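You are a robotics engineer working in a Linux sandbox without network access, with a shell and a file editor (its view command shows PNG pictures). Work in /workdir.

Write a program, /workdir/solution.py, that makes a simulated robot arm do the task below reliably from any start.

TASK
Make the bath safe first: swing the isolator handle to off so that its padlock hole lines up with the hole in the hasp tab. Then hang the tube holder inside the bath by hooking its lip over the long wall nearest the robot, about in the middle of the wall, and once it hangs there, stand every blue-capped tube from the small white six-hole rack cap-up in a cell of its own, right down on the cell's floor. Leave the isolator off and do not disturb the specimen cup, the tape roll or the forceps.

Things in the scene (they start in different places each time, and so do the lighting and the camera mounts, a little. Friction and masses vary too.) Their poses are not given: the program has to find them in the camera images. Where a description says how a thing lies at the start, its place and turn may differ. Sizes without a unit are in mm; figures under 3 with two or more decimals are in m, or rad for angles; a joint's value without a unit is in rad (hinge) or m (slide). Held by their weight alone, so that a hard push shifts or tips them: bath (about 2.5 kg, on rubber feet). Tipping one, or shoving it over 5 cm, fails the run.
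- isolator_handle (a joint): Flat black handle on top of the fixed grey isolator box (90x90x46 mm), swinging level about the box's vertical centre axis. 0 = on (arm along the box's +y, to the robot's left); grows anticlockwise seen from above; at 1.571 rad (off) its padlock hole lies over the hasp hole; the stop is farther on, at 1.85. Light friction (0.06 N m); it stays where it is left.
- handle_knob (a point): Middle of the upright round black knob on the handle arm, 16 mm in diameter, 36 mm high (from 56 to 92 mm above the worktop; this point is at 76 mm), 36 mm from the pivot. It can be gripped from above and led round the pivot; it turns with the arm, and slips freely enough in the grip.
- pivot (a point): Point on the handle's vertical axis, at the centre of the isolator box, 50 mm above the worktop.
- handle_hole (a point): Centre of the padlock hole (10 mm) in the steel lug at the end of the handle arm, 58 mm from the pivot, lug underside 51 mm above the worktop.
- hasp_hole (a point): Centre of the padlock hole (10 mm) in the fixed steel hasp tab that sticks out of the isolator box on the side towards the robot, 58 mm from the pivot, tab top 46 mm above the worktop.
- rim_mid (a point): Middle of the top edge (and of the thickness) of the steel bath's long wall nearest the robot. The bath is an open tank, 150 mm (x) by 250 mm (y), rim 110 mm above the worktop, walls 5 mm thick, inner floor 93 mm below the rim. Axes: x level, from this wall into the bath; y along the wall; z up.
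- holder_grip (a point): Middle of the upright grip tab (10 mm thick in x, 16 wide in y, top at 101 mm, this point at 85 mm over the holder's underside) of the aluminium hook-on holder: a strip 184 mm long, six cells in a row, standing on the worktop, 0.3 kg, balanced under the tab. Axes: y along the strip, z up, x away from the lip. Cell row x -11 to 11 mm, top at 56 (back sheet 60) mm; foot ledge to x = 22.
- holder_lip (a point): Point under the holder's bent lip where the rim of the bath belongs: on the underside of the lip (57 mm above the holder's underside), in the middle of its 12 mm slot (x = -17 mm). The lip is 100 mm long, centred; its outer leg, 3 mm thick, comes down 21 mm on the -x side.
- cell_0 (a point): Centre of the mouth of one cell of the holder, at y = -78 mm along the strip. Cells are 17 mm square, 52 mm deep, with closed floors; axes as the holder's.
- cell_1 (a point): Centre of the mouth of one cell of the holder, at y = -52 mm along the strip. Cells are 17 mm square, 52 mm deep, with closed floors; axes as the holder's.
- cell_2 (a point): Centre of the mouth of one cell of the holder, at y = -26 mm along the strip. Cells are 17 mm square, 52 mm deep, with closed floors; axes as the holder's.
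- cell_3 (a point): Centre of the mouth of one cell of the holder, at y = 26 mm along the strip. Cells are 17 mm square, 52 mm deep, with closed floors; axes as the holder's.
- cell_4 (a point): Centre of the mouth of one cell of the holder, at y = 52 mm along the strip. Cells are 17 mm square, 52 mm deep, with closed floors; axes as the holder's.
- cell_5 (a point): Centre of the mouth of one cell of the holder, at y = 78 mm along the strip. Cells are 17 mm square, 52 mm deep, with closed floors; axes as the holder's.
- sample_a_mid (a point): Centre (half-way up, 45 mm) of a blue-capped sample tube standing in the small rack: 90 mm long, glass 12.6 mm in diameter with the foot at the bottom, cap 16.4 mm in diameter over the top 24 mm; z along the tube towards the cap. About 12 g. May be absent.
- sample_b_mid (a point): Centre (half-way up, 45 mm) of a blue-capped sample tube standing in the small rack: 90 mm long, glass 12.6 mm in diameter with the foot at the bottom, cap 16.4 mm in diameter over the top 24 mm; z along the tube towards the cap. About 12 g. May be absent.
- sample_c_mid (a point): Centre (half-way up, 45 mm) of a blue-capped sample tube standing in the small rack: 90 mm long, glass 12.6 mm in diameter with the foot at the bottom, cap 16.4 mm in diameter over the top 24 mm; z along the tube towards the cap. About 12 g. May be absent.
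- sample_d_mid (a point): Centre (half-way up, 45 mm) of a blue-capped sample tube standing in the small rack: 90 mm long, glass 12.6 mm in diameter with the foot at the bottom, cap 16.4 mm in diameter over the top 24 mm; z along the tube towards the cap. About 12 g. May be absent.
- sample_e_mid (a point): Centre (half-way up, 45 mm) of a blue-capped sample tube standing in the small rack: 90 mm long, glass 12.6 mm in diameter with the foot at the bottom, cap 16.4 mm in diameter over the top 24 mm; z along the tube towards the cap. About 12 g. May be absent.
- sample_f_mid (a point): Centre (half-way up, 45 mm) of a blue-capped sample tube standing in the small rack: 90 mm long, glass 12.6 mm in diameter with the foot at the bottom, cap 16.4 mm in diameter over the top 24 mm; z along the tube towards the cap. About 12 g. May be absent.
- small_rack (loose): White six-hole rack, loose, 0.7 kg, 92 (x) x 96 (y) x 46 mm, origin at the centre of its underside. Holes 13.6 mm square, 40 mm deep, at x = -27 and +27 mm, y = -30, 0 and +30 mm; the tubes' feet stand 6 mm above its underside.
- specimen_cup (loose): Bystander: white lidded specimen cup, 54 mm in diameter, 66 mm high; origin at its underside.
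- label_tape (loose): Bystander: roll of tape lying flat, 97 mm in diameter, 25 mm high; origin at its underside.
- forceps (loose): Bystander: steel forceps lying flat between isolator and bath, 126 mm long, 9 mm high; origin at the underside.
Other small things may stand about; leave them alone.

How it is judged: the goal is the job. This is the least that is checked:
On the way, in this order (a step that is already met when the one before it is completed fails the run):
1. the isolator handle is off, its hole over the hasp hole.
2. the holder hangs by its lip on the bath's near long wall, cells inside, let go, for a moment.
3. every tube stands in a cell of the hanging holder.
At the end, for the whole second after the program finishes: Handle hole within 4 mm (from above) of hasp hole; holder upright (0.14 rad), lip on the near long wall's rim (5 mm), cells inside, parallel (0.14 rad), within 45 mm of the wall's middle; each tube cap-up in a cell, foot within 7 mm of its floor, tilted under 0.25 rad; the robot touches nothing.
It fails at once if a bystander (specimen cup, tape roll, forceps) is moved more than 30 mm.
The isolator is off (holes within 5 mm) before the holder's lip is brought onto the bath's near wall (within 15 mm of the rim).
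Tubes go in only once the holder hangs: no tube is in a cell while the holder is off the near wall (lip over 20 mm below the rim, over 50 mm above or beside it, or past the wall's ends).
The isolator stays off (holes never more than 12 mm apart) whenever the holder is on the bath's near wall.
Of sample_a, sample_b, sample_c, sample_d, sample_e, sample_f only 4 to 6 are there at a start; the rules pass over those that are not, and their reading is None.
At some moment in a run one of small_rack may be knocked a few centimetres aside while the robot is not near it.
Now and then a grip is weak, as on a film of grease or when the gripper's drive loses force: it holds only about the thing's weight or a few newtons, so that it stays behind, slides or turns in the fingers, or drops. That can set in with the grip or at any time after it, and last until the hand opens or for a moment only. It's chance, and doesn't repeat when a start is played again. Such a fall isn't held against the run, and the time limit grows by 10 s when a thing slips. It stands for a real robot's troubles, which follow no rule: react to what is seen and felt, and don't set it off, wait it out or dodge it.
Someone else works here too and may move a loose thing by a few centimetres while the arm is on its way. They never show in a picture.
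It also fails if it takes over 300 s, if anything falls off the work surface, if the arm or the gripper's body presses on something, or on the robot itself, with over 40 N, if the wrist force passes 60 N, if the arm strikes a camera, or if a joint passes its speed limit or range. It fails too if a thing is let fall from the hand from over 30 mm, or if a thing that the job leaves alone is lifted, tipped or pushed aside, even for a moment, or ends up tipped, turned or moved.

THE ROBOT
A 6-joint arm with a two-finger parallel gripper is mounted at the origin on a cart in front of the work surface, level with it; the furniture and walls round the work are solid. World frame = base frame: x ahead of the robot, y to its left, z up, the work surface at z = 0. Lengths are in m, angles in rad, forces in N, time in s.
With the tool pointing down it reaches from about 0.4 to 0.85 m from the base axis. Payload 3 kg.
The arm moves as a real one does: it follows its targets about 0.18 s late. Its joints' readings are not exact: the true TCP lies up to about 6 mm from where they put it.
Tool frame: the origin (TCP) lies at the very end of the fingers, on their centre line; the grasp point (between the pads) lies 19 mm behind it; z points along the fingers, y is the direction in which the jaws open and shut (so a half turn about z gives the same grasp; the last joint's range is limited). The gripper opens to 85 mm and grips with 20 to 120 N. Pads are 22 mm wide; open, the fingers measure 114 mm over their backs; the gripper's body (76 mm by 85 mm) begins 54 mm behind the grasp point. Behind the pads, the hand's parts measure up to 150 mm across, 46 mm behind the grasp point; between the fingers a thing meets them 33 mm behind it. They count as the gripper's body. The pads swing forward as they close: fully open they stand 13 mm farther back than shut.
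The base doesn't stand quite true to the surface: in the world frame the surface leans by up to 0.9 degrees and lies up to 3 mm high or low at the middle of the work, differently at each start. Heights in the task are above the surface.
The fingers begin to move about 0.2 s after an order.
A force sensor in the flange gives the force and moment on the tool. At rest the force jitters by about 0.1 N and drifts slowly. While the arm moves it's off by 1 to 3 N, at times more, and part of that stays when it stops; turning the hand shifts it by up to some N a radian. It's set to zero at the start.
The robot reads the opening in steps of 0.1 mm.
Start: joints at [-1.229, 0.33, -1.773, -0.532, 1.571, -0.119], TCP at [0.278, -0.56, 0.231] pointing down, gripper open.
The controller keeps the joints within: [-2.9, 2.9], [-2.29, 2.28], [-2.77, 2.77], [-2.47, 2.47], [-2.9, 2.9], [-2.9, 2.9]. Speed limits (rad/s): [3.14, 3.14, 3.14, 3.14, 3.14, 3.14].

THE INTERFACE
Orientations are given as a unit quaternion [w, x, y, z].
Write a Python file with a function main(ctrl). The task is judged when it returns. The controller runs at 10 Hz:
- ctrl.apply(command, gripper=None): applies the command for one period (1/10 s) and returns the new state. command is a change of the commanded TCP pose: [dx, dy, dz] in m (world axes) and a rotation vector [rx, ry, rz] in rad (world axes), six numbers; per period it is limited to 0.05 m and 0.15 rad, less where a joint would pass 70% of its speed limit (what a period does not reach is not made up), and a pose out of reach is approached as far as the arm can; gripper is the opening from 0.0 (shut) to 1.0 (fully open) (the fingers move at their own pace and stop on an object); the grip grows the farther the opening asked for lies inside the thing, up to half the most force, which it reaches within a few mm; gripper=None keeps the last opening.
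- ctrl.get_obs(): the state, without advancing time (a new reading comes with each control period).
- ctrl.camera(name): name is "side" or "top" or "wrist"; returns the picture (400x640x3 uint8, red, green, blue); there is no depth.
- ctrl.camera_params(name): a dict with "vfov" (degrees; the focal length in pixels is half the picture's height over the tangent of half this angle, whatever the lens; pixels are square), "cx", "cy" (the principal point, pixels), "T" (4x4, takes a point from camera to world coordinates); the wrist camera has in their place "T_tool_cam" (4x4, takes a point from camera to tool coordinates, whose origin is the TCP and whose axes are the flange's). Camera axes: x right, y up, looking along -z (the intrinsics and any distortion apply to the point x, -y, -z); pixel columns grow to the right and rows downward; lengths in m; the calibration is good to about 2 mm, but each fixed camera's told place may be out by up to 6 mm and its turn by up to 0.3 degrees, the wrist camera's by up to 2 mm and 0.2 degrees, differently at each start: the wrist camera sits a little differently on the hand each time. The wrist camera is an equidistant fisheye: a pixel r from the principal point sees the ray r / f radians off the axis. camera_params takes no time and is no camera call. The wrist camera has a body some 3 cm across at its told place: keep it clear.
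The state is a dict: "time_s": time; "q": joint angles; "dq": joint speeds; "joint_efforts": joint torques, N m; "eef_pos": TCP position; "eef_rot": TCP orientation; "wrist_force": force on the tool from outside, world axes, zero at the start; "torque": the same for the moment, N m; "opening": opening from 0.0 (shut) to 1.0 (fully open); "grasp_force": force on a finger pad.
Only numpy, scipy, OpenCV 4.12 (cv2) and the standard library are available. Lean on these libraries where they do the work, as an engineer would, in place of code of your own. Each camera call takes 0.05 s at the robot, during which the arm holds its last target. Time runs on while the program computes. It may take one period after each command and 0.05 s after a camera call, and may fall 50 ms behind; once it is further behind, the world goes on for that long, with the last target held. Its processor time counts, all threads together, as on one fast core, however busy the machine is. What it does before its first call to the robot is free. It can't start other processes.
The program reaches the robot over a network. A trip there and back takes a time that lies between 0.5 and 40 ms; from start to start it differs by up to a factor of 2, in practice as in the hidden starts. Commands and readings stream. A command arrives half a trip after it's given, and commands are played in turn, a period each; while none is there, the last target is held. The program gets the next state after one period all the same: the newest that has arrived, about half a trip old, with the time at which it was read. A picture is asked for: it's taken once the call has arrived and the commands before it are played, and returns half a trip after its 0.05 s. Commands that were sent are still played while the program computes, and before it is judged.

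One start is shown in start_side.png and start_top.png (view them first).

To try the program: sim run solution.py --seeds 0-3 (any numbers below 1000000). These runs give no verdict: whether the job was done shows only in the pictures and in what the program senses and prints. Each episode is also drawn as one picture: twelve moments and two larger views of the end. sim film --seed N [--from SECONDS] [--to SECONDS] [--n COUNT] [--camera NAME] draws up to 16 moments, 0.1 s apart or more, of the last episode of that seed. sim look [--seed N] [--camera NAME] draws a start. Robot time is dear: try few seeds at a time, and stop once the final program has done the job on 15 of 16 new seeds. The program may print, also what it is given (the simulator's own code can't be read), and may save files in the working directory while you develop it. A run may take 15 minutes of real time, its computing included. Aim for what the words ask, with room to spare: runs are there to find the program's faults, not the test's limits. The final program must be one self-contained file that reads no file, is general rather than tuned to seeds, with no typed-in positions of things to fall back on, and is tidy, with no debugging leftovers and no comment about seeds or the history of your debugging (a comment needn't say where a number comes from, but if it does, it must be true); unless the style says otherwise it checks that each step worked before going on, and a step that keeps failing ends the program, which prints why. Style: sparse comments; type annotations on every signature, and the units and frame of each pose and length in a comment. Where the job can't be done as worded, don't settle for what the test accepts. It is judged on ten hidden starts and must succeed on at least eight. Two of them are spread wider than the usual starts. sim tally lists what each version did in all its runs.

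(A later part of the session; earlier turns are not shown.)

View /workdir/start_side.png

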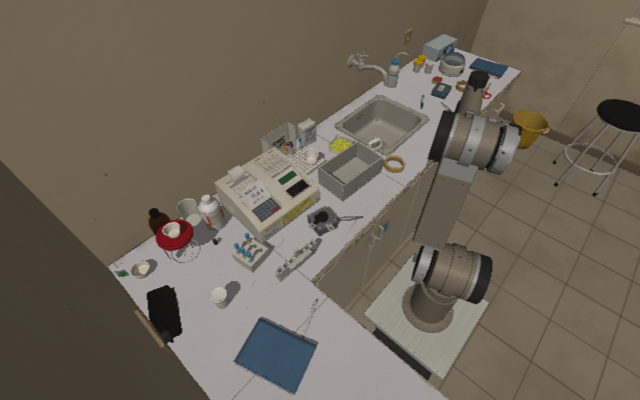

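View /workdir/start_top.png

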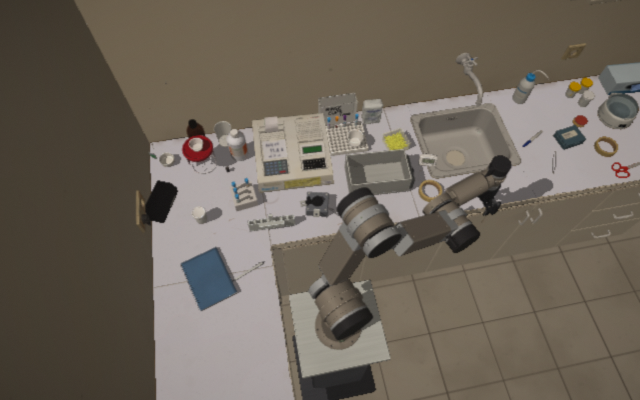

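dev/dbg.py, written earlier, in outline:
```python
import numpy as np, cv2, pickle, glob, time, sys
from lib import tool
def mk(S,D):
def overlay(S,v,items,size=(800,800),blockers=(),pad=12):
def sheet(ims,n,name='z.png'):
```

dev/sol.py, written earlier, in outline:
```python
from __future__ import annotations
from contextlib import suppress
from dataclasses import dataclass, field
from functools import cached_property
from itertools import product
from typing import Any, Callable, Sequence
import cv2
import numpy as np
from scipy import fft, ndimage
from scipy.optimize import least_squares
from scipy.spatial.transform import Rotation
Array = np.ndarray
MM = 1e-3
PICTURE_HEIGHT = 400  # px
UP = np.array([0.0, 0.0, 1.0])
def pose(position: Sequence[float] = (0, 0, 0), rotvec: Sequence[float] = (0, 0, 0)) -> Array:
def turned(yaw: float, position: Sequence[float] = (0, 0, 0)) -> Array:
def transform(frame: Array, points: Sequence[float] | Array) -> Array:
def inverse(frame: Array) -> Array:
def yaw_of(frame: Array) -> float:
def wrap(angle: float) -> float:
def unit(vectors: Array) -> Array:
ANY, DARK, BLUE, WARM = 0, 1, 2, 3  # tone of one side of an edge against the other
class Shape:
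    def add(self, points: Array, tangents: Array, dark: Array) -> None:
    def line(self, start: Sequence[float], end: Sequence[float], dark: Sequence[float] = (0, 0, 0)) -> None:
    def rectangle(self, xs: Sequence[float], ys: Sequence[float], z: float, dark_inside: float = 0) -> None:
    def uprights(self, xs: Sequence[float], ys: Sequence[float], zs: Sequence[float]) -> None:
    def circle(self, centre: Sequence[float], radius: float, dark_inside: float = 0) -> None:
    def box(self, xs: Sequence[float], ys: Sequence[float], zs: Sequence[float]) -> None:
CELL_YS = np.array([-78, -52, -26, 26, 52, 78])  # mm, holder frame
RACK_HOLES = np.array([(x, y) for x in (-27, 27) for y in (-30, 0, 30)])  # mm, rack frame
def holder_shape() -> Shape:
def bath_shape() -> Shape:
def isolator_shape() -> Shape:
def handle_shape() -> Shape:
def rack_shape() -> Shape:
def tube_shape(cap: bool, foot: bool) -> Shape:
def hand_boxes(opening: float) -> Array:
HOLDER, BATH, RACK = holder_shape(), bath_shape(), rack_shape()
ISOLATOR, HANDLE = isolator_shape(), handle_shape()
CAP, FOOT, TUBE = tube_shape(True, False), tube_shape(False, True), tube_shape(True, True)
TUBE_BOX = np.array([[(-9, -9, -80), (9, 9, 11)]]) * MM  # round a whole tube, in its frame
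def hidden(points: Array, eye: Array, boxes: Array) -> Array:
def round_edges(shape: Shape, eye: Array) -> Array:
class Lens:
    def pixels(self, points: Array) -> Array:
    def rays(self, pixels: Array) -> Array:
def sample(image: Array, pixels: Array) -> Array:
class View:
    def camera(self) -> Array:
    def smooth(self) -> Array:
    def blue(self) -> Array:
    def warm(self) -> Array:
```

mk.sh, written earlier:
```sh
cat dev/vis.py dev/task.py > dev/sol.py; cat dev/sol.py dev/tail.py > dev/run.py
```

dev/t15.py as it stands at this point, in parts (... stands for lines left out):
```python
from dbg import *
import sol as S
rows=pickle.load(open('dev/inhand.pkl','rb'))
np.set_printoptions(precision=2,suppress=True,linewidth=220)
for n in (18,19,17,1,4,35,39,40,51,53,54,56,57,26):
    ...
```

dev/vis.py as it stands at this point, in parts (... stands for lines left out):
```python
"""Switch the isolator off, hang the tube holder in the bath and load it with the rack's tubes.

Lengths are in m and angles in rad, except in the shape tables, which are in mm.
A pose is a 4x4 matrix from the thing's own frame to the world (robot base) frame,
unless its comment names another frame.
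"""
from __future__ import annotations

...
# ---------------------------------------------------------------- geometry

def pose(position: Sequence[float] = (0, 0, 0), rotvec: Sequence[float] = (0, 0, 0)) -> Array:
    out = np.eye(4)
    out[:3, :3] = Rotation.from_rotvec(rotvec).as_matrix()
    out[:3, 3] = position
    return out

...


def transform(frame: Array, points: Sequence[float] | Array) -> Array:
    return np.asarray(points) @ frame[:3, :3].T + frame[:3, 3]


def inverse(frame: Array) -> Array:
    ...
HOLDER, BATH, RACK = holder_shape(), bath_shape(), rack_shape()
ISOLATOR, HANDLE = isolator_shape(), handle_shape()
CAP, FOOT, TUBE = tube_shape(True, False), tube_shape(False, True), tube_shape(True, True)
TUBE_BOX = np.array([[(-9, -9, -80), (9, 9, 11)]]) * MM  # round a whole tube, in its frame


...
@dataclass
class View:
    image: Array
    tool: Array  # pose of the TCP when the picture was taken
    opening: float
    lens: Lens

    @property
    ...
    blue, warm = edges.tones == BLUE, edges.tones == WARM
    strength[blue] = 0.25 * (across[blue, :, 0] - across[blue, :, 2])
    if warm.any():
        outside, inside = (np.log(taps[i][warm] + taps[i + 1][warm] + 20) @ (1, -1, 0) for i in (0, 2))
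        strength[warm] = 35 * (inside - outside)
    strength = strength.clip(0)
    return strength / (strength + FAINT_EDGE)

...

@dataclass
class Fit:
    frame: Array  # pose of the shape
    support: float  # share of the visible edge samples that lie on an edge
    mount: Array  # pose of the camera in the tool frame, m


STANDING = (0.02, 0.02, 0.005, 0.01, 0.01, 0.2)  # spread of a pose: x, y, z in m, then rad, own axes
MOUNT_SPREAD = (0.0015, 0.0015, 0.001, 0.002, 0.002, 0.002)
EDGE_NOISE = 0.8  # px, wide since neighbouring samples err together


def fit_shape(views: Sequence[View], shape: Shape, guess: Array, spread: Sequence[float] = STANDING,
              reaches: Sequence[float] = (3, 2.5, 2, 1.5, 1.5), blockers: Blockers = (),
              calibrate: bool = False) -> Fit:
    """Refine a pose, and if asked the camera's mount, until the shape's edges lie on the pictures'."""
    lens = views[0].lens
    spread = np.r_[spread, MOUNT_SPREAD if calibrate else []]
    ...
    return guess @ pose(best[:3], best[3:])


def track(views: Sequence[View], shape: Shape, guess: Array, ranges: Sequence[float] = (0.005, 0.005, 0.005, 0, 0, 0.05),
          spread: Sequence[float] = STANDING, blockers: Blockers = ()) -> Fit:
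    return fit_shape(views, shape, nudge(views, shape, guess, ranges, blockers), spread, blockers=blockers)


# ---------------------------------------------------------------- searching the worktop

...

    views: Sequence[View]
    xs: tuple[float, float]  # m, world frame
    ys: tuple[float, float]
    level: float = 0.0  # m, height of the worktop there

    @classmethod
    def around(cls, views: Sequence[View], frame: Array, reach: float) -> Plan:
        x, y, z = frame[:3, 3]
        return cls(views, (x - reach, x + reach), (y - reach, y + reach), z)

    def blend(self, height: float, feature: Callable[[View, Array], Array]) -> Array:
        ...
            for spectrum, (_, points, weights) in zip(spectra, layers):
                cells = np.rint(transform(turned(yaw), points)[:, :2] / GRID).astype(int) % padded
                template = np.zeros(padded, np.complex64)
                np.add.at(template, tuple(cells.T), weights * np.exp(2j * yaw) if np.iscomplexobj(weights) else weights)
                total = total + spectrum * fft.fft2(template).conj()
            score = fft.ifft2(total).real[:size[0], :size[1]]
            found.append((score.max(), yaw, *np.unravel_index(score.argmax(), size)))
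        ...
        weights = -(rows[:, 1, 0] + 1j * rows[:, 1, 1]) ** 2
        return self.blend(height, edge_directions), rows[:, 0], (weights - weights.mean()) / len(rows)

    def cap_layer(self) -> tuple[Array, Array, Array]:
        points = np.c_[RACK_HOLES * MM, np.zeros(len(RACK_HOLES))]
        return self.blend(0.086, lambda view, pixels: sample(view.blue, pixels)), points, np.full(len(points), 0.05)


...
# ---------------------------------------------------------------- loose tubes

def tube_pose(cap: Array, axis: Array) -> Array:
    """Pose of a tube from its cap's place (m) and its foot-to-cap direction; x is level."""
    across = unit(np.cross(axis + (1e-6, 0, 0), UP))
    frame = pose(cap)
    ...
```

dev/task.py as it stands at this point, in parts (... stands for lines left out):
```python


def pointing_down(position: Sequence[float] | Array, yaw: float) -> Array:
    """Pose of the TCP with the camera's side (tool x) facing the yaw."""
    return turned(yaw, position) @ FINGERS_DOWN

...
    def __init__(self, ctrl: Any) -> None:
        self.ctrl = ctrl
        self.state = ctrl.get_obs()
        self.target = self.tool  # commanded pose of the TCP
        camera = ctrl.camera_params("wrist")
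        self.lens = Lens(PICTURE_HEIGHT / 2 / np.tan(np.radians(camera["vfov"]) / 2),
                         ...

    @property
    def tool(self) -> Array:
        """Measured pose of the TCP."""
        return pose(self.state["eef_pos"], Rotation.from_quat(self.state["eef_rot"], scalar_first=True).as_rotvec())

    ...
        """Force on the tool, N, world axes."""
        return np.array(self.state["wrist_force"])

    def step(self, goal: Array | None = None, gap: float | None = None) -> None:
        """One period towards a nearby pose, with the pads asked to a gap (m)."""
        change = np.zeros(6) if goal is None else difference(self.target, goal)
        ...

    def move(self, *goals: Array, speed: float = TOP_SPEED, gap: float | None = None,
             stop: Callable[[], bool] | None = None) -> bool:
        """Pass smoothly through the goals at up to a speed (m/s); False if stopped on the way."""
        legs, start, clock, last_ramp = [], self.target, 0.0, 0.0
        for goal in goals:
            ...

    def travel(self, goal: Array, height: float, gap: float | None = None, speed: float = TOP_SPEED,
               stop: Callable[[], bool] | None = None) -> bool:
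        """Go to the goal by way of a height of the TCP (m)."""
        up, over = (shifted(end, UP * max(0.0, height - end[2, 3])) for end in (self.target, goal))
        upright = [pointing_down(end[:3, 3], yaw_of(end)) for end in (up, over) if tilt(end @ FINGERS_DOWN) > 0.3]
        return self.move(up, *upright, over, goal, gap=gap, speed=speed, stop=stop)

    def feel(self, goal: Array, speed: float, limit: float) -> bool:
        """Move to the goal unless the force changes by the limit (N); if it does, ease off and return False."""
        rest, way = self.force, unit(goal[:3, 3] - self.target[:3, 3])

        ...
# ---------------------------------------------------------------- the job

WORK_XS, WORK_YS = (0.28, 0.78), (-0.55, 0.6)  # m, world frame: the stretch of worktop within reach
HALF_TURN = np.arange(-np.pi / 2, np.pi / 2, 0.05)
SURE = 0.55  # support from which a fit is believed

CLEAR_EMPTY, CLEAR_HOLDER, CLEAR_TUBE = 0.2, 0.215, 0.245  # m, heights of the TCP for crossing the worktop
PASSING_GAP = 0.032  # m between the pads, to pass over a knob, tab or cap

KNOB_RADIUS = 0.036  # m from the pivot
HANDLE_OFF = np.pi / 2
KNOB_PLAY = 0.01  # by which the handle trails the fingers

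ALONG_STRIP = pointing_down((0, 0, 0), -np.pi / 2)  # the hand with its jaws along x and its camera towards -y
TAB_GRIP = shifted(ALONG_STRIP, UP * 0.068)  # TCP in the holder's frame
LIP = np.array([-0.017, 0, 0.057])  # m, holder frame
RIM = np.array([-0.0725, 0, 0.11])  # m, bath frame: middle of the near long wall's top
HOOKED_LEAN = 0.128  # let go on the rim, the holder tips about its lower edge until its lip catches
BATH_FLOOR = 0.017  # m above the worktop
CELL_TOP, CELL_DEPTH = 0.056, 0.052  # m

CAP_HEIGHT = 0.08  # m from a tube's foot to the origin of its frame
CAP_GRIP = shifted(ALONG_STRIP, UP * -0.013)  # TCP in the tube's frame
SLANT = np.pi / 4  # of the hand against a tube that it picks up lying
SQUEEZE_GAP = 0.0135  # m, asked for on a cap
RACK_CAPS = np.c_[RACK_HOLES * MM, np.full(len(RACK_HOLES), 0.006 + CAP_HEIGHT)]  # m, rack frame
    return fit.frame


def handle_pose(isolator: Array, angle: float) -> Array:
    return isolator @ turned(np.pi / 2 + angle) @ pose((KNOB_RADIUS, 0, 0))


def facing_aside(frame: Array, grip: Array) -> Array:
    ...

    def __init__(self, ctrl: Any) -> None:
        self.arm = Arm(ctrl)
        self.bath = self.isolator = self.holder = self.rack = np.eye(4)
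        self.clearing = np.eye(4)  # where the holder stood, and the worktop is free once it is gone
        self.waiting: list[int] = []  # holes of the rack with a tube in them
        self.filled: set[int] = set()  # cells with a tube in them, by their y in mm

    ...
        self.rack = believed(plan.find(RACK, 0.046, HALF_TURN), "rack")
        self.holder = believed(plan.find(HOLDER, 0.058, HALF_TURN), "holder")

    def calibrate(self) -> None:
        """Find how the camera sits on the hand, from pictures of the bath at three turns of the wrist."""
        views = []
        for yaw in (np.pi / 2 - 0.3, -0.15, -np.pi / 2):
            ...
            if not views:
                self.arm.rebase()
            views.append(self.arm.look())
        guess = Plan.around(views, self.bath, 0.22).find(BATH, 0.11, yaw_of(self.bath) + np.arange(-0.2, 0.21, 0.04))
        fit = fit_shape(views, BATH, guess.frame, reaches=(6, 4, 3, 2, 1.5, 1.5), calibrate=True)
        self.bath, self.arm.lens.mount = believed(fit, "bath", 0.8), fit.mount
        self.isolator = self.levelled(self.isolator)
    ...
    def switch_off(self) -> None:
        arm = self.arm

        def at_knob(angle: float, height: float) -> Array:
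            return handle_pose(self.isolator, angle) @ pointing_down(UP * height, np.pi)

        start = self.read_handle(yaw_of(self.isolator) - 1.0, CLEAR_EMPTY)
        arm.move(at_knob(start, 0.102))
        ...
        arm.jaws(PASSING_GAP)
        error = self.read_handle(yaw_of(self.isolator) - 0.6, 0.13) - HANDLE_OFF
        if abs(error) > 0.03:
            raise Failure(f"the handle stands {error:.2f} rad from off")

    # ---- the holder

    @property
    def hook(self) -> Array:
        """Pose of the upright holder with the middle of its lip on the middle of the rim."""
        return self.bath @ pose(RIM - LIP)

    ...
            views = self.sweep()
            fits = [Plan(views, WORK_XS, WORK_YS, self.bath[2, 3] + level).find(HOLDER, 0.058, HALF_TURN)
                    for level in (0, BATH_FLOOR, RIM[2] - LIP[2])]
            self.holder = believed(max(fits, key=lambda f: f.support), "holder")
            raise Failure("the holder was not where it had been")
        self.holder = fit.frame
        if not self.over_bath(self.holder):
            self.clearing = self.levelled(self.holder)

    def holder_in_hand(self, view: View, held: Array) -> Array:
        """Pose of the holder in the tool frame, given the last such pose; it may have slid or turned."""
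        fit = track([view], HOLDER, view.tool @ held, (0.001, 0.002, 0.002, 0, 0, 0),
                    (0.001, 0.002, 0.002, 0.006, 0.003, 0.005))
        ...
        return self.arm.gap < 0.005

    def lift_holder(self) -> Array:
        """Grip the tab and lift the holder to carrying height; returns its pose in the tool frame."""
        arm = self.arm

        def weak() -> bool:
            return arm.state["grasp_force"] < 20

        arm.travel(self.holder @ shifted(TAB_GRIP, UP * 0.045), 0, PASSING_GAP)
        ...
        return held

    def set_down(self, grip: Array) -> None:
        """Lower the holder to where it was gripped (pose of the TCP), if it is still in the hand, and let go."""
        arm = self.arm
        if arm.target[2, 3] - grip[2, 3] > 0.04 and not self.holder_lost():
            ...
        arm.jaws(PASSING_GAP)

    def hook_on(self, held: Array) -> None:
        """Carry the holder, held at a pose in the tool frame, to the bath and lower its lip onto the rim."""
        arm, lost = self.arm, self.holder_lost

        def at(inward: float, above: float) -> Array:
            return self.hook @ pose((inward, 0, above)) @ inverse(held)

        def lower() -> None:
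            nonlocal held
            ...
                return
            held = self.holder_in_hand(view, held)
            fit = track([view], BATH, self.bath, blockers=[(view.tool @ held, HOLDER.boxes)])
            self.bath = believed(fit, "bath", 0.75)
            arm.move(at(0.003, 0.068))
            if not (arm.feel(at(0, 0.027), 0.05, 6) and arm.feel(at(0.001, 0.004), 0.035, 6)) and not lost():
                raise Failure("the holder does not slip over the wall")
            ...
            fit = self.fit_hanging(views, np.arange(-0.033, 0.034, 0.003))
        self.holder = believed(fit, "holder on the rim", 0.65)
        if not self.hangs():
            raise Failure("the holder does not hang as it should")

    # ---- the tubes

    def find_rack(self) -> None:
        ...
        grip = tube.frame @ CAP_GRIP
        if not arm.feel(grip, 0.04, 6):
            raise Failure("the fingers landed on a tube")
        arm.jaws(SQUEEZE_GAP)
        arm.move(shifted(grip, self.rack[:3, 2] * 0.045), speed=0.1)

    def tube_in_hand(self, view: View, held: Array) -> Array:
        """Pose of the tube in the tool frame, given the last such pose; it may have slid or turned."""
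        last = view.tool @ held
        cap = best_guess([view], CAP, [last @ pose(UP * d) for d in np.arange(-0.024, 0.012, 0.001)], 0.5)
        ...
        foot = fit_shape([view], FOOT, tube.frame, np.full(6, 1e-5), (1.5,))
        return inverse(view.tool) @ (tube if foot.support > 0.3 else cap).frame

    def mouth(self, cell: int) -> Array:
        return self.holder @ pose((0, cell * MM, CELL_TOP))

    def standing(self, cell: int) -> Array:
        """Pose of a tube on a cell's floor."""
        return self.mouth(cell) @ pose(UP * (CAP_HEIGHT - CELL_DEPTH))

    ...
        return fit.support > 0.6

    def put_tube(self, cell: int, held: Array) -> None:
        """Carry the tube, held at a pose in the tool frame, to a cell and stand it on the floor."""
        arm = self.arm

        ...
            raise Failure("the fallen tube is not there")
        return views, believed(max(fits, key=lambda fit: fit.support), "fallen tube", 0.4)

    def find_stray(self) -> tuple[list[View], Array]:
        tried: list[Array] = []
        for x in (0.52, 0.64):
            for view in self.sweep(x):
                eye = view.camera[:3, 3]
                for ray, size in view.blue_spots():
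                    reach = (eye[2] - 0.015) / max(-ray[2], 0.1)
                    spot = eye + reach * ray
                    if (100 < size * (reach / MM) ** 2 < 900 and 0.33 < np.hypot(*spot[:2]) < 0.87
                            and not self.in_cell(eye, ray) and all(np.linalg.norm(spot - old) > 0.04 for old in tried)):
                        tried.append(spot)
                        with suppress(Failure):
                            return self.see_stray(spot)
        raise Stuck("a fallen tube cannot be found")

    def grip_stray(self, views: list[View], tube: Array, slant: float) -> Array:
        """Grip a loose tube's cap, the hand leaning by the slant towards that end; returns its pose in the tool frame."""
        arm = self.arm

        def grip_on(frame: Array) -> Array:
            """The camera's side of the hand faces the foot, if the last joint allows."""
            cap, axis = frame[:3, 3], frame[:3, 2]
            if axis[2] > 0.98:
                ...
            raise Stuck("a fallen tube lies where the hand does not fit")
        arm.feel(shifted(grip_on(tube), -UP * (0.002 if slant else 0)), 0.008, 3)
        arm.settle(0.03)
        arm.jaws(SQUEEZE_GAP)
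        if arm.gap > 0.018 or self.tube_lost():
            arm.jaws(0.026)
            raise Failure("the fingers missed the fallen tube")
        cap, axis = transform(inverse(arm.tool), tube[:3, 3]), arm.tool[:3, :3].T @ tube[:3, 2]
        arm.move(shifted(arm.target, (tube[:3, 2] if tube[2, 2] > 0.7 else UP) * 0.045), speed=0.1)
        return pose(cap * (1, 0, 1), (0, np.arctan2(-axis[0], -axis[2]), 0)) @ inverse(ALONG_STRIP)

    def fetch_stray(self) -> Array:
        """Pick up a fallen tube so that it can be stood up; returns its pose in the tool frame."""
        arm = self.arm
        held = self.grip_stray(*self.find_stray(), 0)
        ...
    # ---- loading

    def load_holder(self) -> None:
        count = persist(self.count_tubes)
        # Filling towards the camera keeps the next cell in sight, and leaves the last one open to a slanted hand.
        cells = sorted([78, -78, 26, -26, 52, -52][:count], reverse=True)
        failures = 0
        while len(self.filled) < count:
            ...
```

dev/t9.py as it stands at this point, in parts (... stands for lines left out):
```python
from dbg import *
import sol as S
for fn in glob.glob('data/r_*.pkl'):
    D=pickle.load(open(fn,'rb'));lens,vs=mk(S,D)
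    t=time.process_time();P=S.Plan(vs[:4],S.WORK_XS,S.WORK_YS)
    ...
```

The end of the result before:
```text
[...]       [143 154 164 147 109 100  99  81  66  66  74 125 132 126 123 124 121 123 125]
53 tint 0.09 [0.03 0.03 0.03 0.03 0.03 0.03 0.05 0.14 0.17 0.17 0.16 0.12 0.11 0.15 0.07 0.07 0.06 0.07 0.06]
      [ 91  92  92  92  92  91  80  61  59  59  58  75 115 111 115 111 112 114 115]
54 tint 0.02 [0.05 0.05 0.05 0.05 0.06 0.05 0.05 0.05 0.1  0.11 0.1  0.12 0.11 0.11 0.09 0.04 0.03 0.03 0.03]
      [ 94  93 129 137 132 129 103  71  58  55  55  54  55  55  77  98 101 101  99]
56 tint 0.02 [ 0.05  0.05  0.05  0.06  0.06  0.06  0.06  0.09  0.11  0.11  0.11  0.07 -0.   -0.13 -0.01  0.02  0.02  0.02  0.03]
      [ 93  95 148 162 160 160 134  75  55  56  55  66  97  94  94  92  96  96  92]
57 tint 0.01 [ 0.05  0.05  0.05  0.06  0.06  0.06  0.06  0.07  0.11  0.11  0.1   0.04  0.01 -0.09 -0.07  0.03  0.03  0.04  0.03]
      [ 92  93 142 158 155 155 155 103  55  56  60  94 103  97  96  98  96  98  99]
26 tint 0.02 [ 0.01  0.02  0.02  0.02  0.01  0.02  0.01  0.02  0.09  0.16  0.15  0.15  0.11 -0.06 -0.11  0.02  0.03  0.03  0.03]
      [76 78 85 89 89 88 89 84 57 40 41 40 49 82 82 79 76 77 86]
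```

```bash
cd /workdir && cat > dev/t16.py <<'E'
from dbg import *
import sol as S, re, inspect
rows=pickle.load(open('dev/inhand.pkl','rb'))
np.set_printoptions(precision=2,suppress=True,linewidth=220)
src=inspect.getsource(S.edge_profiles)
old=src[src.index("        outside, inside ="):src.index("    strength = strength.clip(0)")]
def variant(floor,dark,gate):
    new=f"""        outside, inside = (np.log(taps[i][warm] + taps[i + 1][warm] + 20) for i in (0, 2))
        redder = inside @ (1, -1, 0) - np.maximum(outside @ (1, -1, 0), {floor})
        darker = (outside - inside)[..., 1].clip(0) * np.clip((inside @ (1, -1, 0) - {gate}) / 0.02, 0, 1)
        strength[warm] = 35 * redder + {dark} * darker
"""
    exec(src.replace(old,new),S.__dict__)
J=S.Job.__new__(S.Job)
for par in eval(sys.argv[1]):
    variant(*par);bad={};E=[]
    for n,r in enumerate(rows):
        if n in (3,29): continue
        v=S.View(r['im'],r['tool'],r['opening'],S.Lens(r['focal'],r['centre'],r['mount']))
        for d in (0,.3):
            h=J.tube_in_hand(v,S.inverse(S.CAP_GRIP)@S.pose(rotvec=(d,0,0)))
            e=S.transform(S.CAP_GRIP@h,(0,0,-.08))*1000-(0,0,-80)
            if np.hypot(*e[:2])>2.2: bad.setdefault(d,[]).append((n,round(e[0],1),round(e[1],1)))
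            elif d==0:E.append(e)
    print(par,'mean',np.mean(E,0),'sd',np.std(E,0),{k:[(a,float(b),float(c)) for a,b,c in x] for k,x in bad.items()},flush=True)
E
(python3 dev/t16.py "[(-1,0,0),(0.02,0,0)]" & python3 dev/t16.py "[(0.02,4,0.02),(0.02,8,0.02)]" & python3 dev/t16.py "[(0.02,4,0.035),(0.02,8,0.035)]" & python3 dev/t16.py "[(0.02,2,0.035),(0.02,4,-1)]"; wait)
```

```text
(-1, 0, 0) mean [0.31 0.25 0.16] sd [0.26 0.59 1.37] {0: [(5, 0.8, 8.7), (18, 1.4, 9.0), (19, 1.4, 9.2), (20, 1.4, 9.1), (21, 1.5, 9.1), (22, 1.5, 9.1), (23, 1.5, 9.1), (35, 1.0, 9.0), (56, 0.7, 8.8)], 0.3: [(5, 0.8, 10.0), (18, 0.9, 8.3), (19, 1.0, 8.4), (20, 0.9, 8.4), (21, 1.0, 8.4), (22, 1.0, 8.4), (23, 1.0, 8.4), (45, 0.4, 4.0), (46, 0.6, 4.8), (56, 0.5, 8.4)]}
(0.02, 2, 0.035) mean [0.34 0.19 0.06] sd [0.25 0.55 1.48] {0.3: [(45, 0.5, 4.0), (46, 0.7, 4.8)]}
(0.02, 4, 0.035) mean [0.34 0.16 0.06] sd [0.24 0.55 1.48] {0.3: [(45, 0.5, 3.9), (46, 0.7, 4.8)]}
(0.02, 4, 0.02) mean [0.34 0.16 0.06] sd [0.24 0.56 1.48] {0.3: [(45, 0.5, 3.9), (46, 0.7, 4.8)]}
(0.02, 0, 0) mean [0.36 0.21 0.07] sd [0.25 0.54 1.49] {0.3: [(18, -0.5, 22.1), (19, -0.5, 22.1), (20, -0.4, 22.2), (21, -0.5, 22.1), (22, -0.4, 22.1), (23, -0.5, 22.1), (45, 0.4, 4.0), (46, 0.7, 4.8)]}
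(0.02, 8, 0.02) mean [0.33 0.12 0.06] sd [0.24 0.56 1.48] {0.3: [(45, 0.5, 3.9), (46, 0.7, 4.8)]}
(0.02, 4, -1) mean [0.34 0.16 0.06] sd [0.24 0.56 1.48] {0.3: [(45, 0.5, 3.9), (46, 0.7, 4.8)]}
(0.02, 8, 0.035) mean [0.33 0.13 0.06] sd [0.24 0.56 1.48] {0.3: [(45, 0.5, 3.9), (46, 0.7, 4.8)]}
```

```bash
cd /workdir && python3 - <<'E'
import re
s=open('dev/vis.py').read()
old=s[s.index("        outside, inside = (np.log(taps"):s.index("    strength = strength.clip(0)")]
new="""        outside, inside = (np.log(taps[i][warm] + taps[i + 1][warm] + 20) for i in (0, 2))
        redder = inside @ (1, -1, 0) - np.maximum(outside @ (1, -1, 0), 0.02)  # than grey too, unlike a blue label
        strength[warm] = 35 * redder + 4 * (outside - inside)[..., 1].clip(0)
"""
open('dev/vis.py','w').write(s.replace(old,new))
s=open('dev/task.py').read()
old="""        arm.jaws(SQUEEZE_GAP)
        arm.move(shifted(grip, self.rack[:3, 2] * 0.045), speed=0.1)
"""
new="""        arm.jaws(SQUEEZE_GAP)
        # The elbow sticks as it reverses, which would drag the rack towards the base; a lead outwards frees it.
        arm.step(shifted(grip, 0.0023 * unit(grip[:3, 3] * (1, 1, 0))))
        arm.move(shifted(grip, self.rack[:3, 2] * 0.045), speed=0.1)
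"""
assert old in s
open('dev/task.py','w').write(s.replace(old,new))
E
cat > dev/t17.py <<'E'
from dbg import *
for fn in sorted(glob.glob('data/r_*.pkl'),key=lambda f:f[-9:]):
    D=pickle.load(open(fn,'rb'));L=D.get('log',[]);g=None;seg=[];segs=[]
    for l in L:
        if l['g'] is not None and l['g']!=g:
            if g is not None and g*85<15: segs.append((g,seg))
            g=l['g'];seg=[]
        seg.append(l)
    if g is not None and g*85<15: segs.append((g,seg))
    for g,seg in segs:
        f=np.array([l['grasp_force'] for l in seg[4:]])
        if len(f) and f.min()<35:
            print(fn[7:-4],'%.1f'%seg[0]['time_s'],'ask %.1f'%(g*85),' '.join('%.1f/%.1f/%d'%(l['grasp_force'],l['opening']*85,l['eef_pos'][2]*1000) for l in seg[3:42:2]))
    print(fn,len(segs))
E
python3 dev/t17.py
```

```text
145192_25280 54.1 ask 14.0 15.7/14.1/104 14.6/14.1/104 0.0/14.0/108 0.0/14.0/133 0.0/14.0/153 0.0/14.0/182 0.0/14.0/221 0.0/14.0/247 0.0/14.0/252 0.0/14.0/252 0.0/14.0/253 0.0/14.0/253 0.0/14.0/250 0.0/14.0/253 0.0/14.0/253 0.0/14.0/241 0.0/14.0/220 0.0/14.0/211 0.0/14.0/208 0.0/14.0/208
data/r_145192_25280.pkl 2
933497_25524 56.1 ask 14.0 39.2/14.8/75 10.9/15.7/75 0.4/16.2/81 0.0/14.2/103 0.0/14.0/120 0.0/14.0/137 0.0/14.0/177 0.0/14.0/222 0.0/14.0/249 0.0/14.0/254 0.0/14.0/254 0.0/14.0/254 0.0/14.0/253 0.0/14.0/254 0.0/14.0/248 0.0/14.0/229 0.0/14.0/203 0.0/14.0/193 0.0/14.0/190 0.0/14.0/189
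933497_25524 68.6 ask 14.0 38.5/14.8/76 38.6/14.8/76 38.0/14.8/81 35.2/14.8/103 35.4/14.8/123 35.4/14.8/154 35.4/14.8/200 35.4/14.8/236 35.4/14.8/252 35.4/14.8/253 35.4/14.8/254 35.4/14.8/254 35.4/14.8/253 35.4/14.8/253 35.4/14.8/254 35.4/14.8/245 35.4/14.8/222 35.4/14.8/200 35.4/14.8/192 35.4/14.8/190
data/r_933497_25524.pkl 5
data/r_400383_26826.pkl 1
data/r_336343_26827.pkl 4
145192_26955 47.8 ask 13.5 47.2/14.6/83 47.2/14.4/83 29.2/15.0/83 29.2/15.2/93 28.9/15.2/113 28.8/15.2/125 28.8/15.2/134 28.8/15.2/172 28.8/15.2/221 28.8/15.2/245 28.8/15.2/249 28.9/15.2/250 28.9/15.2/249 28.9/15.2/247 28.9/15.2/250 28.9/15.2/249 28.8/15.2/233 28.8/15.2/207 28.8/15.2/197 28.8/15.2/195
data/r_145192_26955.pkl 6
data/r_933497_26955.pkl 6
data/r_400383_27476.pkl 9
data/r_975494_27613.pkl 12
380940_27627 61.6 ask 13.5 50.4/14.6/78 22.3/15.4/78 0.6/16.2/78 0.6/16.6/88 0.0/14.1/107 0.0/13.5/119
380940_27627 67.4 ask 13.5 49.5/14.6/79 49.6/14.6/79 49.6/14.6/79 49.1/14.6/88 49.1/14.6/108 49.2/14.6/121 49.2/14.6/130 7.0/16.0/168 2.9/16.1/218 2.9/16.1/245 2.9/16.1/247 2.9/16.1/248 2.9/16.1/248 2.9/16.1/248 2.9/16.1/248 2.9/16.1/250 2.9/16.1/245 2.9/16.1/236 2.9/16.1/231 2.9/16.1/230
data/r_380940_27627.pkl 12
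336343_27650 64.8 ask 13.5 48.8/14.6/79 49.0/14.6/79 49.0/14.6/79 48.7/14.6/89 48.6/14.6/108 48.3/14.6/121 1.9/16.2/130 1.6/16.2/168 1.6/16.2/218 1.6/16.2/245 1.6/16.2/249 1.6/16.2/250 1.6/16.2/250 1.6/16.2/250 1.6/16.2/249 1.6/16.2/250 1.6/16.2/246 1.6/16.2/235 1.6/16.2/229 1.6/16.2/228
data/r_336343_27650.pkl 12
975494_28016 53.5 ask 12.0 0.0/12.0/137 0.2/12.0/137
975494_28016 62.6 ask 12.0 0.8/12.0/136 0.6/12.0/137
data/r_975494_28016.pkl 15
336343_28018 53.8 ask 12.0 0.0/12.0/131 0.3/12.0/132 0.3/12.0/132 0.3/12.0/132
336343_28018 63.0 ask 12.0 0.3/12.0/133
data/r_336343_28018.pkl 15
data/r_380940_28692.pkl 6
117011_28846 68.3 ask 13.5 49.5/14.6/78 49.7/14.6/78 49.7/14.6/78 49.0/14.6/87 49.1/14.6/107 49.1/14.6/119 14.7/15.6/129 42.9/14.4/167 42.9/14.4/218 42.9/14.4/245 42.9/14.4/249 42.9/14.4/250 42.9/14.4/250 42.9/14.4/250 42.9/14.4/247 42.9/14.4/250 42.9/14.4/249 42.9/14.4/241 42.9/14.4/235 42.9/14.4/233
data/r_117011_28846.pkl 8
261749_28897 54.7 ask 13.5 49.0/14.6/83 49.1/14.6/83 49.1/14.6/83 48.6/14.6/91 48.6/14.6/112 48.7/14.6/124 48.7/14.6/134 48.6/14.6/172 0.8/16.2/220 45.4/14.4/245 45.4/14.4/249 45.4/14.4/250 45.4/14.4/250 45.3/14.4/249 45.3/14.4/250 45.3/14.4/250 45.3/14.4/241 45.3/14.4/234 45.3/14.4/231 45.3/14.4/231
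261749_28897 79.5 ask 13.5 49.2/14.6/81 46.9/14.6/81 7.4/16.0/81 7.2/16.0/91 5.6/16.0/111 7.3/16.0/123 7.3/16.0/133 7.3/16.0/170 7.3/16.0/219 7.3/16.0/245 7.3/16.0/249 7.3/16.0/249 7.3/16.0/249 7.3/16.0/248 7.3/16.0/250 7.3/16.0/250 7.3/16.0/247 7.3/16.0/237 7.3/16.0/232 7.3/16.0/230
data/r_261749_28897.pkl 9
data/r_515259_34700.pkl 4
data/r_478704_34879.pkl 3
data/r_230266_34934.pkl 6
077268_35286 119.0 ask 13.5 43.0/14.4/9 11.5/15.7/9 0.9/16.2/9 0.6/16.2/23 0.0/13.5/42 0.0/13.5/52
data/r_077268_35286.pkl 8
```

```bash
cd /workdir && python3 - <<'E'
s=open('dev/task.py').read()
old="""        arm.move(shifted(grip, self.rack[:3, 2] * 0.045), speed=0.1)
"""
new="""        if not arm.move(shifted(grip, self.rack[:3, 2] * 0.045), speed=0.1, stop=lambda: arm.pad_force < 5):
            if not self.tube_lost():
                arm.feel(grip, 0.035, 5)
                arm.jaws(PASSING_GAP)
            raise Failure("the tube slips in the fingers")
"""
assert old in s
s=s.replace(old,new)
s=s.replace('''    def step(self, goal''','''    @property
    def pad_force(self) -> float:
        """Force on a finger pad, N."""
        return self.state["grasp_force"]

    def step(self, goal''',1)
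s=s.replace('return arm.state["grasp_force"] < 20','return arm.pad_force < 20')
old='''            self.holder = believed(max(fits, key=lambda f: f.support), "holder")
            raise'''
new='''            fit = max(fits, key=lambda f: f.support)
            if fit.support < SURE:
                raise Stuck("the holder is nowhere seen upright")
            self.holder = fit.frame
            raise'''
assert old in s
s=s.replace(old,new)
open('dev/task.py','w').write(s)
E
sh dev/mk.sh; cat > dev/t18.py <<'E'
from dbg import *
import sol as S
ims=[]
for fn,pairs in (('230266_34934',[(17,22)]),('077268_35286',None)):
    D=pickle.load(open(glob.glob('data/r_%s.pkl'%fn)[0],'rb'));lens,vs=mk(S,D);lens.mount=D['fits'][-1]['mount']
    pairs=pairs or [f['idx'] for f in D['fits'] if f['n']=='TUBE' and len(f['idx'])==2]
    for a,b in pairs:
        for c in S.caps_seen_twice(vs[a],vs[b]):
            if c[2]>.05: continue
            f=S.fit_loose_tube([vs[a],vs[b]],c);print(fn,a,b,c,f.frame[:3,2],f.support)
            ims+=[overlay(S,vs[i],[(S.TUBE,f.frame)],(400,400),pad=30) for i in (a,b)]
sheet(ims,4)
E
python3 dev/t18.py
```

View /workdir/z.png

```text
230266_34934 17 22 [0.7371 0.3025 0.0104] [ 0.7436 -0.6151 -0.2621] 0.7532467532467533
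077268_35286 30 31 [0.4609 0.3546 0.0151] [-0.8269  0.5623  0.0066] 0.8076923076923077
077268_35286 38 39 [0.4633 0.357  0.0151] [-0.8248  0.5654 -0.0011] 0.8076923076923077
077268_35286 41 42 [0.4809 0.3107 0.0155] [ 0.0419 -0.999  -0.0158] 0.9225806451612903
```

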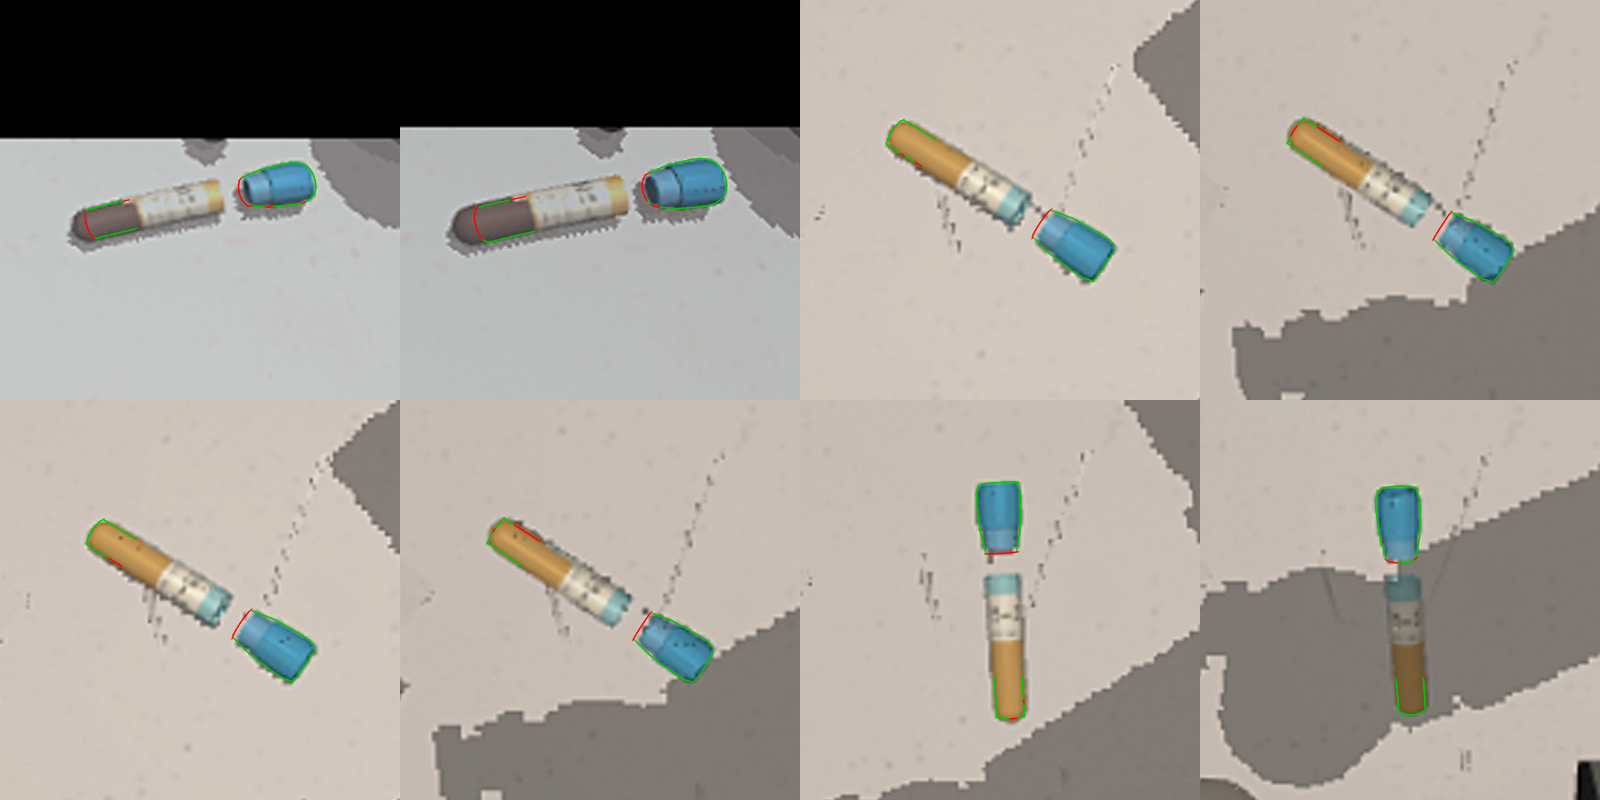

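```bash
cd /workdir && python3 - <<'E'
def edit(fn,pairs):
    s=open(fn).read()
    for a,b in pairs:
        assert s.count(a)==1,(a,s.count(a))
        s=s.replace(a,b)
    open(fn,'w').write(s)
edit('dev/vis.py',[
('''Lengths are in m and angles in rad, except in the shape tables, which are in mm.
A pose is a 4x4 matrix from the thing's own frame to the world (robot base) frame,
unless its comment names another frame.
''','''Things are found with the wrist camera alone, by fitting their edges to its pictures.

Lengths are in m and angles in rad, except in the shape tables, which are in mm.
A pose is a 4x4 matrix (m) from the thing's own frame to the world (robot base) frame,
unless its comment names another frame.
'''),
('''-> Array:
    out = np.eye(4)
''','''-> Array:
    """A pose from a position (m) and a rotation vector (rad), both in the parent frame."""
    out = np.eye(4)
'''),
('''-> Array:
    return np.asarray(points) @''','''-> Array:
    """Points (m) taken from a pose's own frame to its parent frame."""
    return np.asarray(points) @'''),
('''TUBE_BOX = np.array([[(-9, -9, -80), (9, 9, 11)]]) * MM  # round a whole tube, in its frame''',
 '''TUBE_BOX = np.array([[(-9, -9, -80), (9, 9, 11)]]) * MM  # m, tube frame: round the whole tube'''),
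('''        redder = inside @ (1, -1, 0) - np.maximum(outside @ (1, -1, 0), 0.02)  # than grey too, unlike a blue label
''','''        # Liquid is darker than its ground, and redder than both that ground and plain grey.
        redder = inside @ (1, -1, 0) - np.maximum(outside @ (1, -1, 0), 0.02)
'''),
('''    tool: Array  # pose of the TCP when the picture was taken
    opening: float
''','''    tool: Array  # pose of the TCP when the picture was taken, m, world frame
    opening: float  # 0 to 1
'''),
('''    frame: Array  # pose of the shape
''','''    frame: Array  # pose of the shape, m, world frame
'''),
('''MOUNT_SPREAD = (0.0015, 0.0015, 0.001, 0.002, 0.002, 0.002)
''','''MOUNT_SPREAD = (0.0015, 0.0015, 0.001, 0.002, 0.002, 0.002)  # likewise, camera axes
'''),
('''    """Refine a pose, and if asked the camera's mount, until the shape's edges lie on the pictures'."""''',
 '''    """Refine a pose, and if asked the camera's mount, with one round of edge matching per reach (px)."""'''),
('''def track(views: Sequence[View], shape: Shape, guess: Array, ranges: Sequence[float] = (0.005, 0.005, 0.005, 0, 0, 0.05),
          spread: Sequence[float] = STANDING, blockers: Blockers = ()) -> Fit:
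''','''def track(views: Sequence[View], shape: Shape, guess: Array,
          ranges: Sequence[float] = (0.005, 0.005, 0.005, 0, 0, 0.05),
          spread: Sequence[float] = STANDING, blockers: Blockers = ()) -> Fit:
    """Fit a shape that lies within the ranges (m and rad, own axes) of the guessed pose."""
'''),
('''    ys: tuple[float, float]
''','''    ys: tuple[float, float]  # m, world frame
'''),
('''reach: float) -> Plan:
''','''reach: float) -> Plan:
        """The patch within a reach (m) of a pose on the worktop."""
'''),
('''                np.add.at(template, tuple(cells.T), weights * np.exp(2j * yaw) if np.iscomplexobj(weights) else weights)
''','''                phase = np.exp(2j * yaw) if np.iscomplexobj(weights) else 1
                np.add.at(template, tuple(cells.T), weights * phase)
'''),
('''    def cap_layer(self) -> tuple[Array, Array, Array]:
''','''    def cap_layer(self) -> tuple[Array, Array, Array]:
        """The caps' colour at their height, with the places of the rack's holes (m, rack frame)."""
'''),
('''    """Pose of a tube from its cap's place (m) and its foot-to-cap direction; x is level."""''',
 '''    """Pose of a tube from its cap's place (m, world frame) and its foot-to-cap direction; x is level."""'''),
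])
edit('dev/task.py',[
('''    """Pose of the TCP with the camera's side (tool x) facing the yaw."""''',
 '''    """Pose of the TCP at a position (m), fingers down, the camera's side (tool x) facing the yaw."""'''),
('''        self.target = self.tool  # commanded pose of the TCP''','''        self.target = self.tool  # commanded pose of the TCP, m, world frame'''),
('''        """Measured pose of the TCP."""''','''        """Measured pose of the TCP, m, world frame."""'''),
('''        """Pass smoothly through the goals at up to a speed (m/s); False if stopped on the way."""''',
 '''        """Pass smoothly through TCP poses (m, world frame) at up to a speed (m/s); False if stopped."""'''),
('''        """Go to the goal by way of a height of the TCP (m)."""''','''        """Like `move`, by way of a height of the TCP (m, world frame)."""'''),
('''        """Move to the goal unless the force changes by the limit (N); if it does, ease off and return False."""''',
 '''        """Like `move`, but if the force changes by the limit (N), ease off and return False."""'''),
('''HALF_TURN = np.arange(-np.pi / 2, np.pi / 2, 0.05)
''','''HALF_TURN = np.arange(-np.pi / 2, np.pi / 2, 0.05)  # rad, yaws to search
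'''),
('''# m, heights of the TCP for crossing the worktop''','''# m, world frame: TCP heights for crossing the worktop'''),
('''HANDLE_OFF = np.pi / 2
KNOB_PLAY = 0.01  # by which''','''HANDLE_OFF = np.pi / 2  # rad
KNOB_PLAY = 0.01  # rad by which'''),
('''# TCP in the holder's frame''','''# pose of the TCP, m, holder frame'''),
('''HOOKED_LEAN = 0.128  # let go''','''HOOKED_LEAN = 0.128  # rad: let go'''),
('''CELL_TOP, CELL_DEPTH = 0.056, 0.052  # m
''','''CELL_TOP, CELL_DEPTH = 0.056, 0.052  # m, along the holder's z
'''),
('''# TCP in the tube's frame''','''# pose of the TCP, m, tube frame'''),
('''SLANT = np.pi / 4  # of the hand''','''SLANT = np.pi / 4  # rad, of the hand'''),
('''def handle_pose(isolator: Array, angle: float) -> Array:
''','''def handle_pose(isolator: Array, angle: float) -> Array:
    """Pose of the handle at a joint angle, given the isolator's (both m, world frame)."""
'''),
('''        self.bath = self.isolator = self.holder = self.rack = np.eye(4)
        self.clearing = np.eye(4)  # where the holder stood, and the worktop is free once it is gone
''','''        # Poses in m in the world frame, set once seen. The clearing is where the holder stood on the worktop.
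        self.bath = self.isolator = self.holder = self.rack = self.clearing = np.eye(4)
'''),
('''        guess = Plan.around(views, self.bath, 0.22).find(BATH, 0.11, yaw_of(self.bath) + np.arange(-0.2, 0.21, 0.04))
        fit = fit_shape(views, BATH, guess.frame, reaches''','''        fit = fit_shape(views, BATH, self.search_bath(views).frame, reaches'''),
('''    def calibrate(self) -> None:
''','''    def search_bath(self, views: Sequence[View]) -> Fit:
        return Plan.around(views, self.bath, 0.22).find(BATH, 0.11, yaw_of(self.bath) + np.arange(-0.2, 0.21, 0.04))

    def calibrate(self) -> None:
'''),
('''        def at_knob(angle: float, height: float) -> Array:
''','''        def at_knob(angle: float, height: float) -> Array:
            """Pose of the TCP on the knob's axis, at a height (m) above the worktop."""
'''),
('''            raise Failure(f"the handle stands {error:.2f} rad from off")
''','''            raise Failure(f"the handle stands {error:.2f} rad from off")
        print(f"The isolator is off, to within {abs(error):.3f} rad.")
'''),
('''        """Grip the tab and lift the holder to carrying height; returns its pose in the tool frame."""''',
 '''        """Grip the tab and lift the holder to carrying height; returns its pose (m, tool frame)."""'''),
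('''        """Pose of the holder in the tool frame, given''','''        """Pose of the holder (m, tool frame), given'''),
('''        """Pose of the tube in the tool frame, given''','''        """Pose of the tube (m, tool frame), given'''),
('''        """Lower the holder to where it was gripped (pose of the TCP), if it is still in the hand, and let go."""''',
 '''        """Lower the holder, if still in the hand, to the TCP pose of its grip (m, world frame) and let go."""'''),
('''held at a pose in the tool frame, to the bath''','''held at a pose (m, tool frame), to the bath'''),
('''held at a pose in the tool frame, to a cell''','''held at a pose (m, tool frame), to a cell'''),
('''        def at(inward: float, above: float) -> Array:
''','''        def at(inward: float, above: float) -> Array:
            """Pose of the TCP with the holder off its hook by these lengths (m, bath axes)."""
'''),
('''            self.bath = believed(fit, "bath", 0.75)
''','''            if fit.support < 0.75:
                self.bath = believed(self.search_bath([view]), "bath")
                raise Failure("the bath was not where it had been")
            self.bath = fit.frame
'''),
('''            raise Failure("the holder does not hang as it should")
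''','''            raise Failure("the holder does not hang as it should")
        print(f"The holder hangs, leaning by {tilt(inverse(self.bath) @ self.holder):.3f} rad.")
'''),
('''    def mouth(self, cell: int) -> Array:
''','''    def mouth(self, cell: int) -> Array:
        """Pose (m, world frame) of the mouth of the cell at a y (mm, holder frame)."""
'''),
('''        """Pose of a tube on a cell's floor."""''','''        """Pose (m, world frame) of a tube on a cell's floor."""'''),
('''        """Pose of the upright holder with the middle of its lip on the middle of the rim."""''',
 '''        """Pose (m, world frame) of the upright holder with the middle of its lip on the middle of the rim."""'''),
('''    def find_stray(self) -> tuple[list[View], Array]:
''','''    def find_stray(self) -> tuple[list[View], Array]:
        """Search the worktop for a loose tube; returns what `see_stray` does."""
'''),
('''                    if (100 < size * (reach / MM) ** 2 < 900 and 0.33 < np.hypot(*spot[:2]) < 0.87
                            and not self.in_cell(eye, ray) and all(np.linalg.norm(spot - old) > 0.04 for old in tried)):
''','''                    likely = 100 < size * (reach / MM) ** 2 < 900 and 0.33 < np.hypot(*spot[:2]) < 0.87
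                    if likely and not self.in_cell(eye, ray) and all(np.linalg.norm(spot - o) > 0.04 for o in tried):
'''),
('''        """Grip a loose tube's cap, the hand leaning by the slant towards that end; returns its pose in the tool frame."""''',
 '''        """Grip a loose tube's cap, the hand leaning that way by the slant; returns its pose (m, tool frame)."""'''),
('''            """The camera's side of the hand faces the foot, if the last joint allows."""''',
 '''            """Pose of the TCP for a tube's (m, world frame); the camera faces the foot if the last joint allows."""'''),
('''so that it can be stood up; returns its pose in the tool frame."""''','''so that it can be stood up; returns its pose (m, tool frame)."""'''),
('''        count = persist(self.count_tubes)
''','''        count = persist(self.count_tubes)
        print(f"The rack holds {count} tubes.")
'''),
])
E
sh dev/mk.sh; awk 'length>120{print FILENAME":"FNR": "length}' dev/sol.py; python3 -m pyflakes dev/sol.py; python3 -m pycodestyle --max-line-length=120 dev/sol.py; python3 - <<'E'
import ast,re
src=open('/workdir/dev/sol.py').read();t=ast.parse(src)
for n in ast.walk(t):
    if isinstance(n,ast.FunctionDef):
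        if n.returns is None or any(a.annotation is None and a.arg not in('self','cls') for a in n.args.args+n.args.kwonlyargs+([n.args.vararg] if n.args.vararg else [])): print('unannotated',n.name)
        if len(re.findall(r'\b'+n.name+r'\b',src))<2: print('unused',n.name)
    if isinstance(n,ast.Name) and isinstance(n.ctx,ast.Store) and len(re.findall(r'\b'+n.id+r'\b',src))<2: print('unused',n.id)
    if isinstance(n,ast.alias) and len(re.findall(r'\b'+(n.asname or n.name)+r'\b',src))<2: print('unused import',n.name)
E
time sim run dev/run.py --seeds 9,13,14,15 2>&1 | cut -c1-250
```

```text
unused main
unused import annotations
unused ANY
seed 9: ran (106.16 s, 2.41 s of it while the program computed)
  peaks (forces smoothed over 0.04 s; joint_speed as a share of its limit): {'wrist_N': 20.71, 'joint_speed': 0.59}; upsets: ['holder was moved 22 mm at 21.1 s', 'small_rack knocked at 53.2 s']
  printed:
    18.7 handle 0.013
    26.6 handle 1.568
    26.6 The isolator is off, to within 0.003 rad.
    44.6 hang lip [ 4.781 -1.359 -2.097] tilt 0.127
    44.6 The holder hangs, leaning by 0.127 rad.
    47.5 The rack holds 4 tubes.
    62.9 Trying again: the rack or its tube is not where it was
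    104.7 hang lip [ 5.003 -1.738 -2.458] tilt 0.132
    104.7 Done: the isolator is off, the holder hangs and every tube stands in a cell.
    data/r_230266_36508 real 470 s 27 pictures; weak [] 0
seed 13: ran (114.66 s, 2.77 s of it while the program computed)
  peaks (forces smoothed over 0.04 s; joint_speed as a share of its limit): {'wrist_N': 21.62, 'joint_speed': 0.59}; upsets: ['holder was moved 32 mm at 26.7 s', 'small_rack knocked at 64.0 s']
  printed:
    18.2 handle 0.324
    25.4 handle 1.562
    25.4 The isolator is off, to within 0.009 rad.
    43.9 hang lip [ 4.243 -0.085 -1.149] tilt 0.131
    43.9 The holder hangs, leaning by 0.131 rad.
    46.5 The rack holds 5 tubes.
    73.1 Trying again: the rack or its tube is not where it was
    113.2 hang lip [ 4.532 -0.301 -1.856] tilt 0.133
    113.2 Done: the isolator is off, the holder hangs and every tube stands in a cell.
    data/r_994546_36584 real 545 s 29 pictures; weak [] 0
seed 14: ran (100.24 s, 2.26 s of it while the program computed)
  peaks (forces smoothed over 0.04 s; joint_speed as a share of its limit): {'wrist_N': 21.32, 'joint_speed': 0.59}; upsets: ['small_rack knocked at 23.0 s']
  printed:
    18.3 handle 0.169
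    25.9 handle 1.566
    25.9 The isolator is off, to within 0.004 rad.
    44.1 hang lip [ 4.528 -0.435 -1.243] tilt 0.130
    44.1 The holder hangs, leaning by 0.130 rad.
    46.6 The rack holds 4 tubes.
    98.7 hang lip [ 4.848 -0.402 -2.357] tilt 0.136
    98.7 Done: the isolator is off, the holder hangs and every tube stands in a cell.
    data/r_509533_36492 real 452 s 25 pictures; weak [] 0
seed 15: ran (48.69 s, 1.97 s of it while the program computed)
  peaks (forces smoothed over 0.04 s; joint_speed as a share of its limit): {'wrist_N': 5.01, 'joint_speed': 0.59}; upsets: ['small_rack knocked at 33.8 s']
  printed:
    18.4 handle 0.245
    25.7 handle 1.562
    25.7 The isolator is off, to within 0.009 rad.
    43.7 hang lip [ 4.954 -0.2   -2.087] tilt 0.127
    43.7 The holder hangs, leaning by 0.127 rad.
    46.1 Trying again: the rack cannot be made out
    46.5 Trying again: the rack cannot be made out
    46.9 Trying again: the rack cannot be made out
    47.2 Stopped: the rack cannot be made out.
    data/r_397907_36291 real 251 s 19 pictures; weak [] 0
seed 9 drawn, picture: /workdir/pics/film_38_9.png
seed 13 drawn, picture: /workdir/pics/film_38_13.png
seed 14 drawn, picture: /workdir/pics/film_38_14.png
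seed 15 drawn, picture: /workdir/pics/film_38_15.png
4 run
python3.13: No module named pycodestyle

real	9m55.359s
user	0m0.092s
sys	0m0.042s
```

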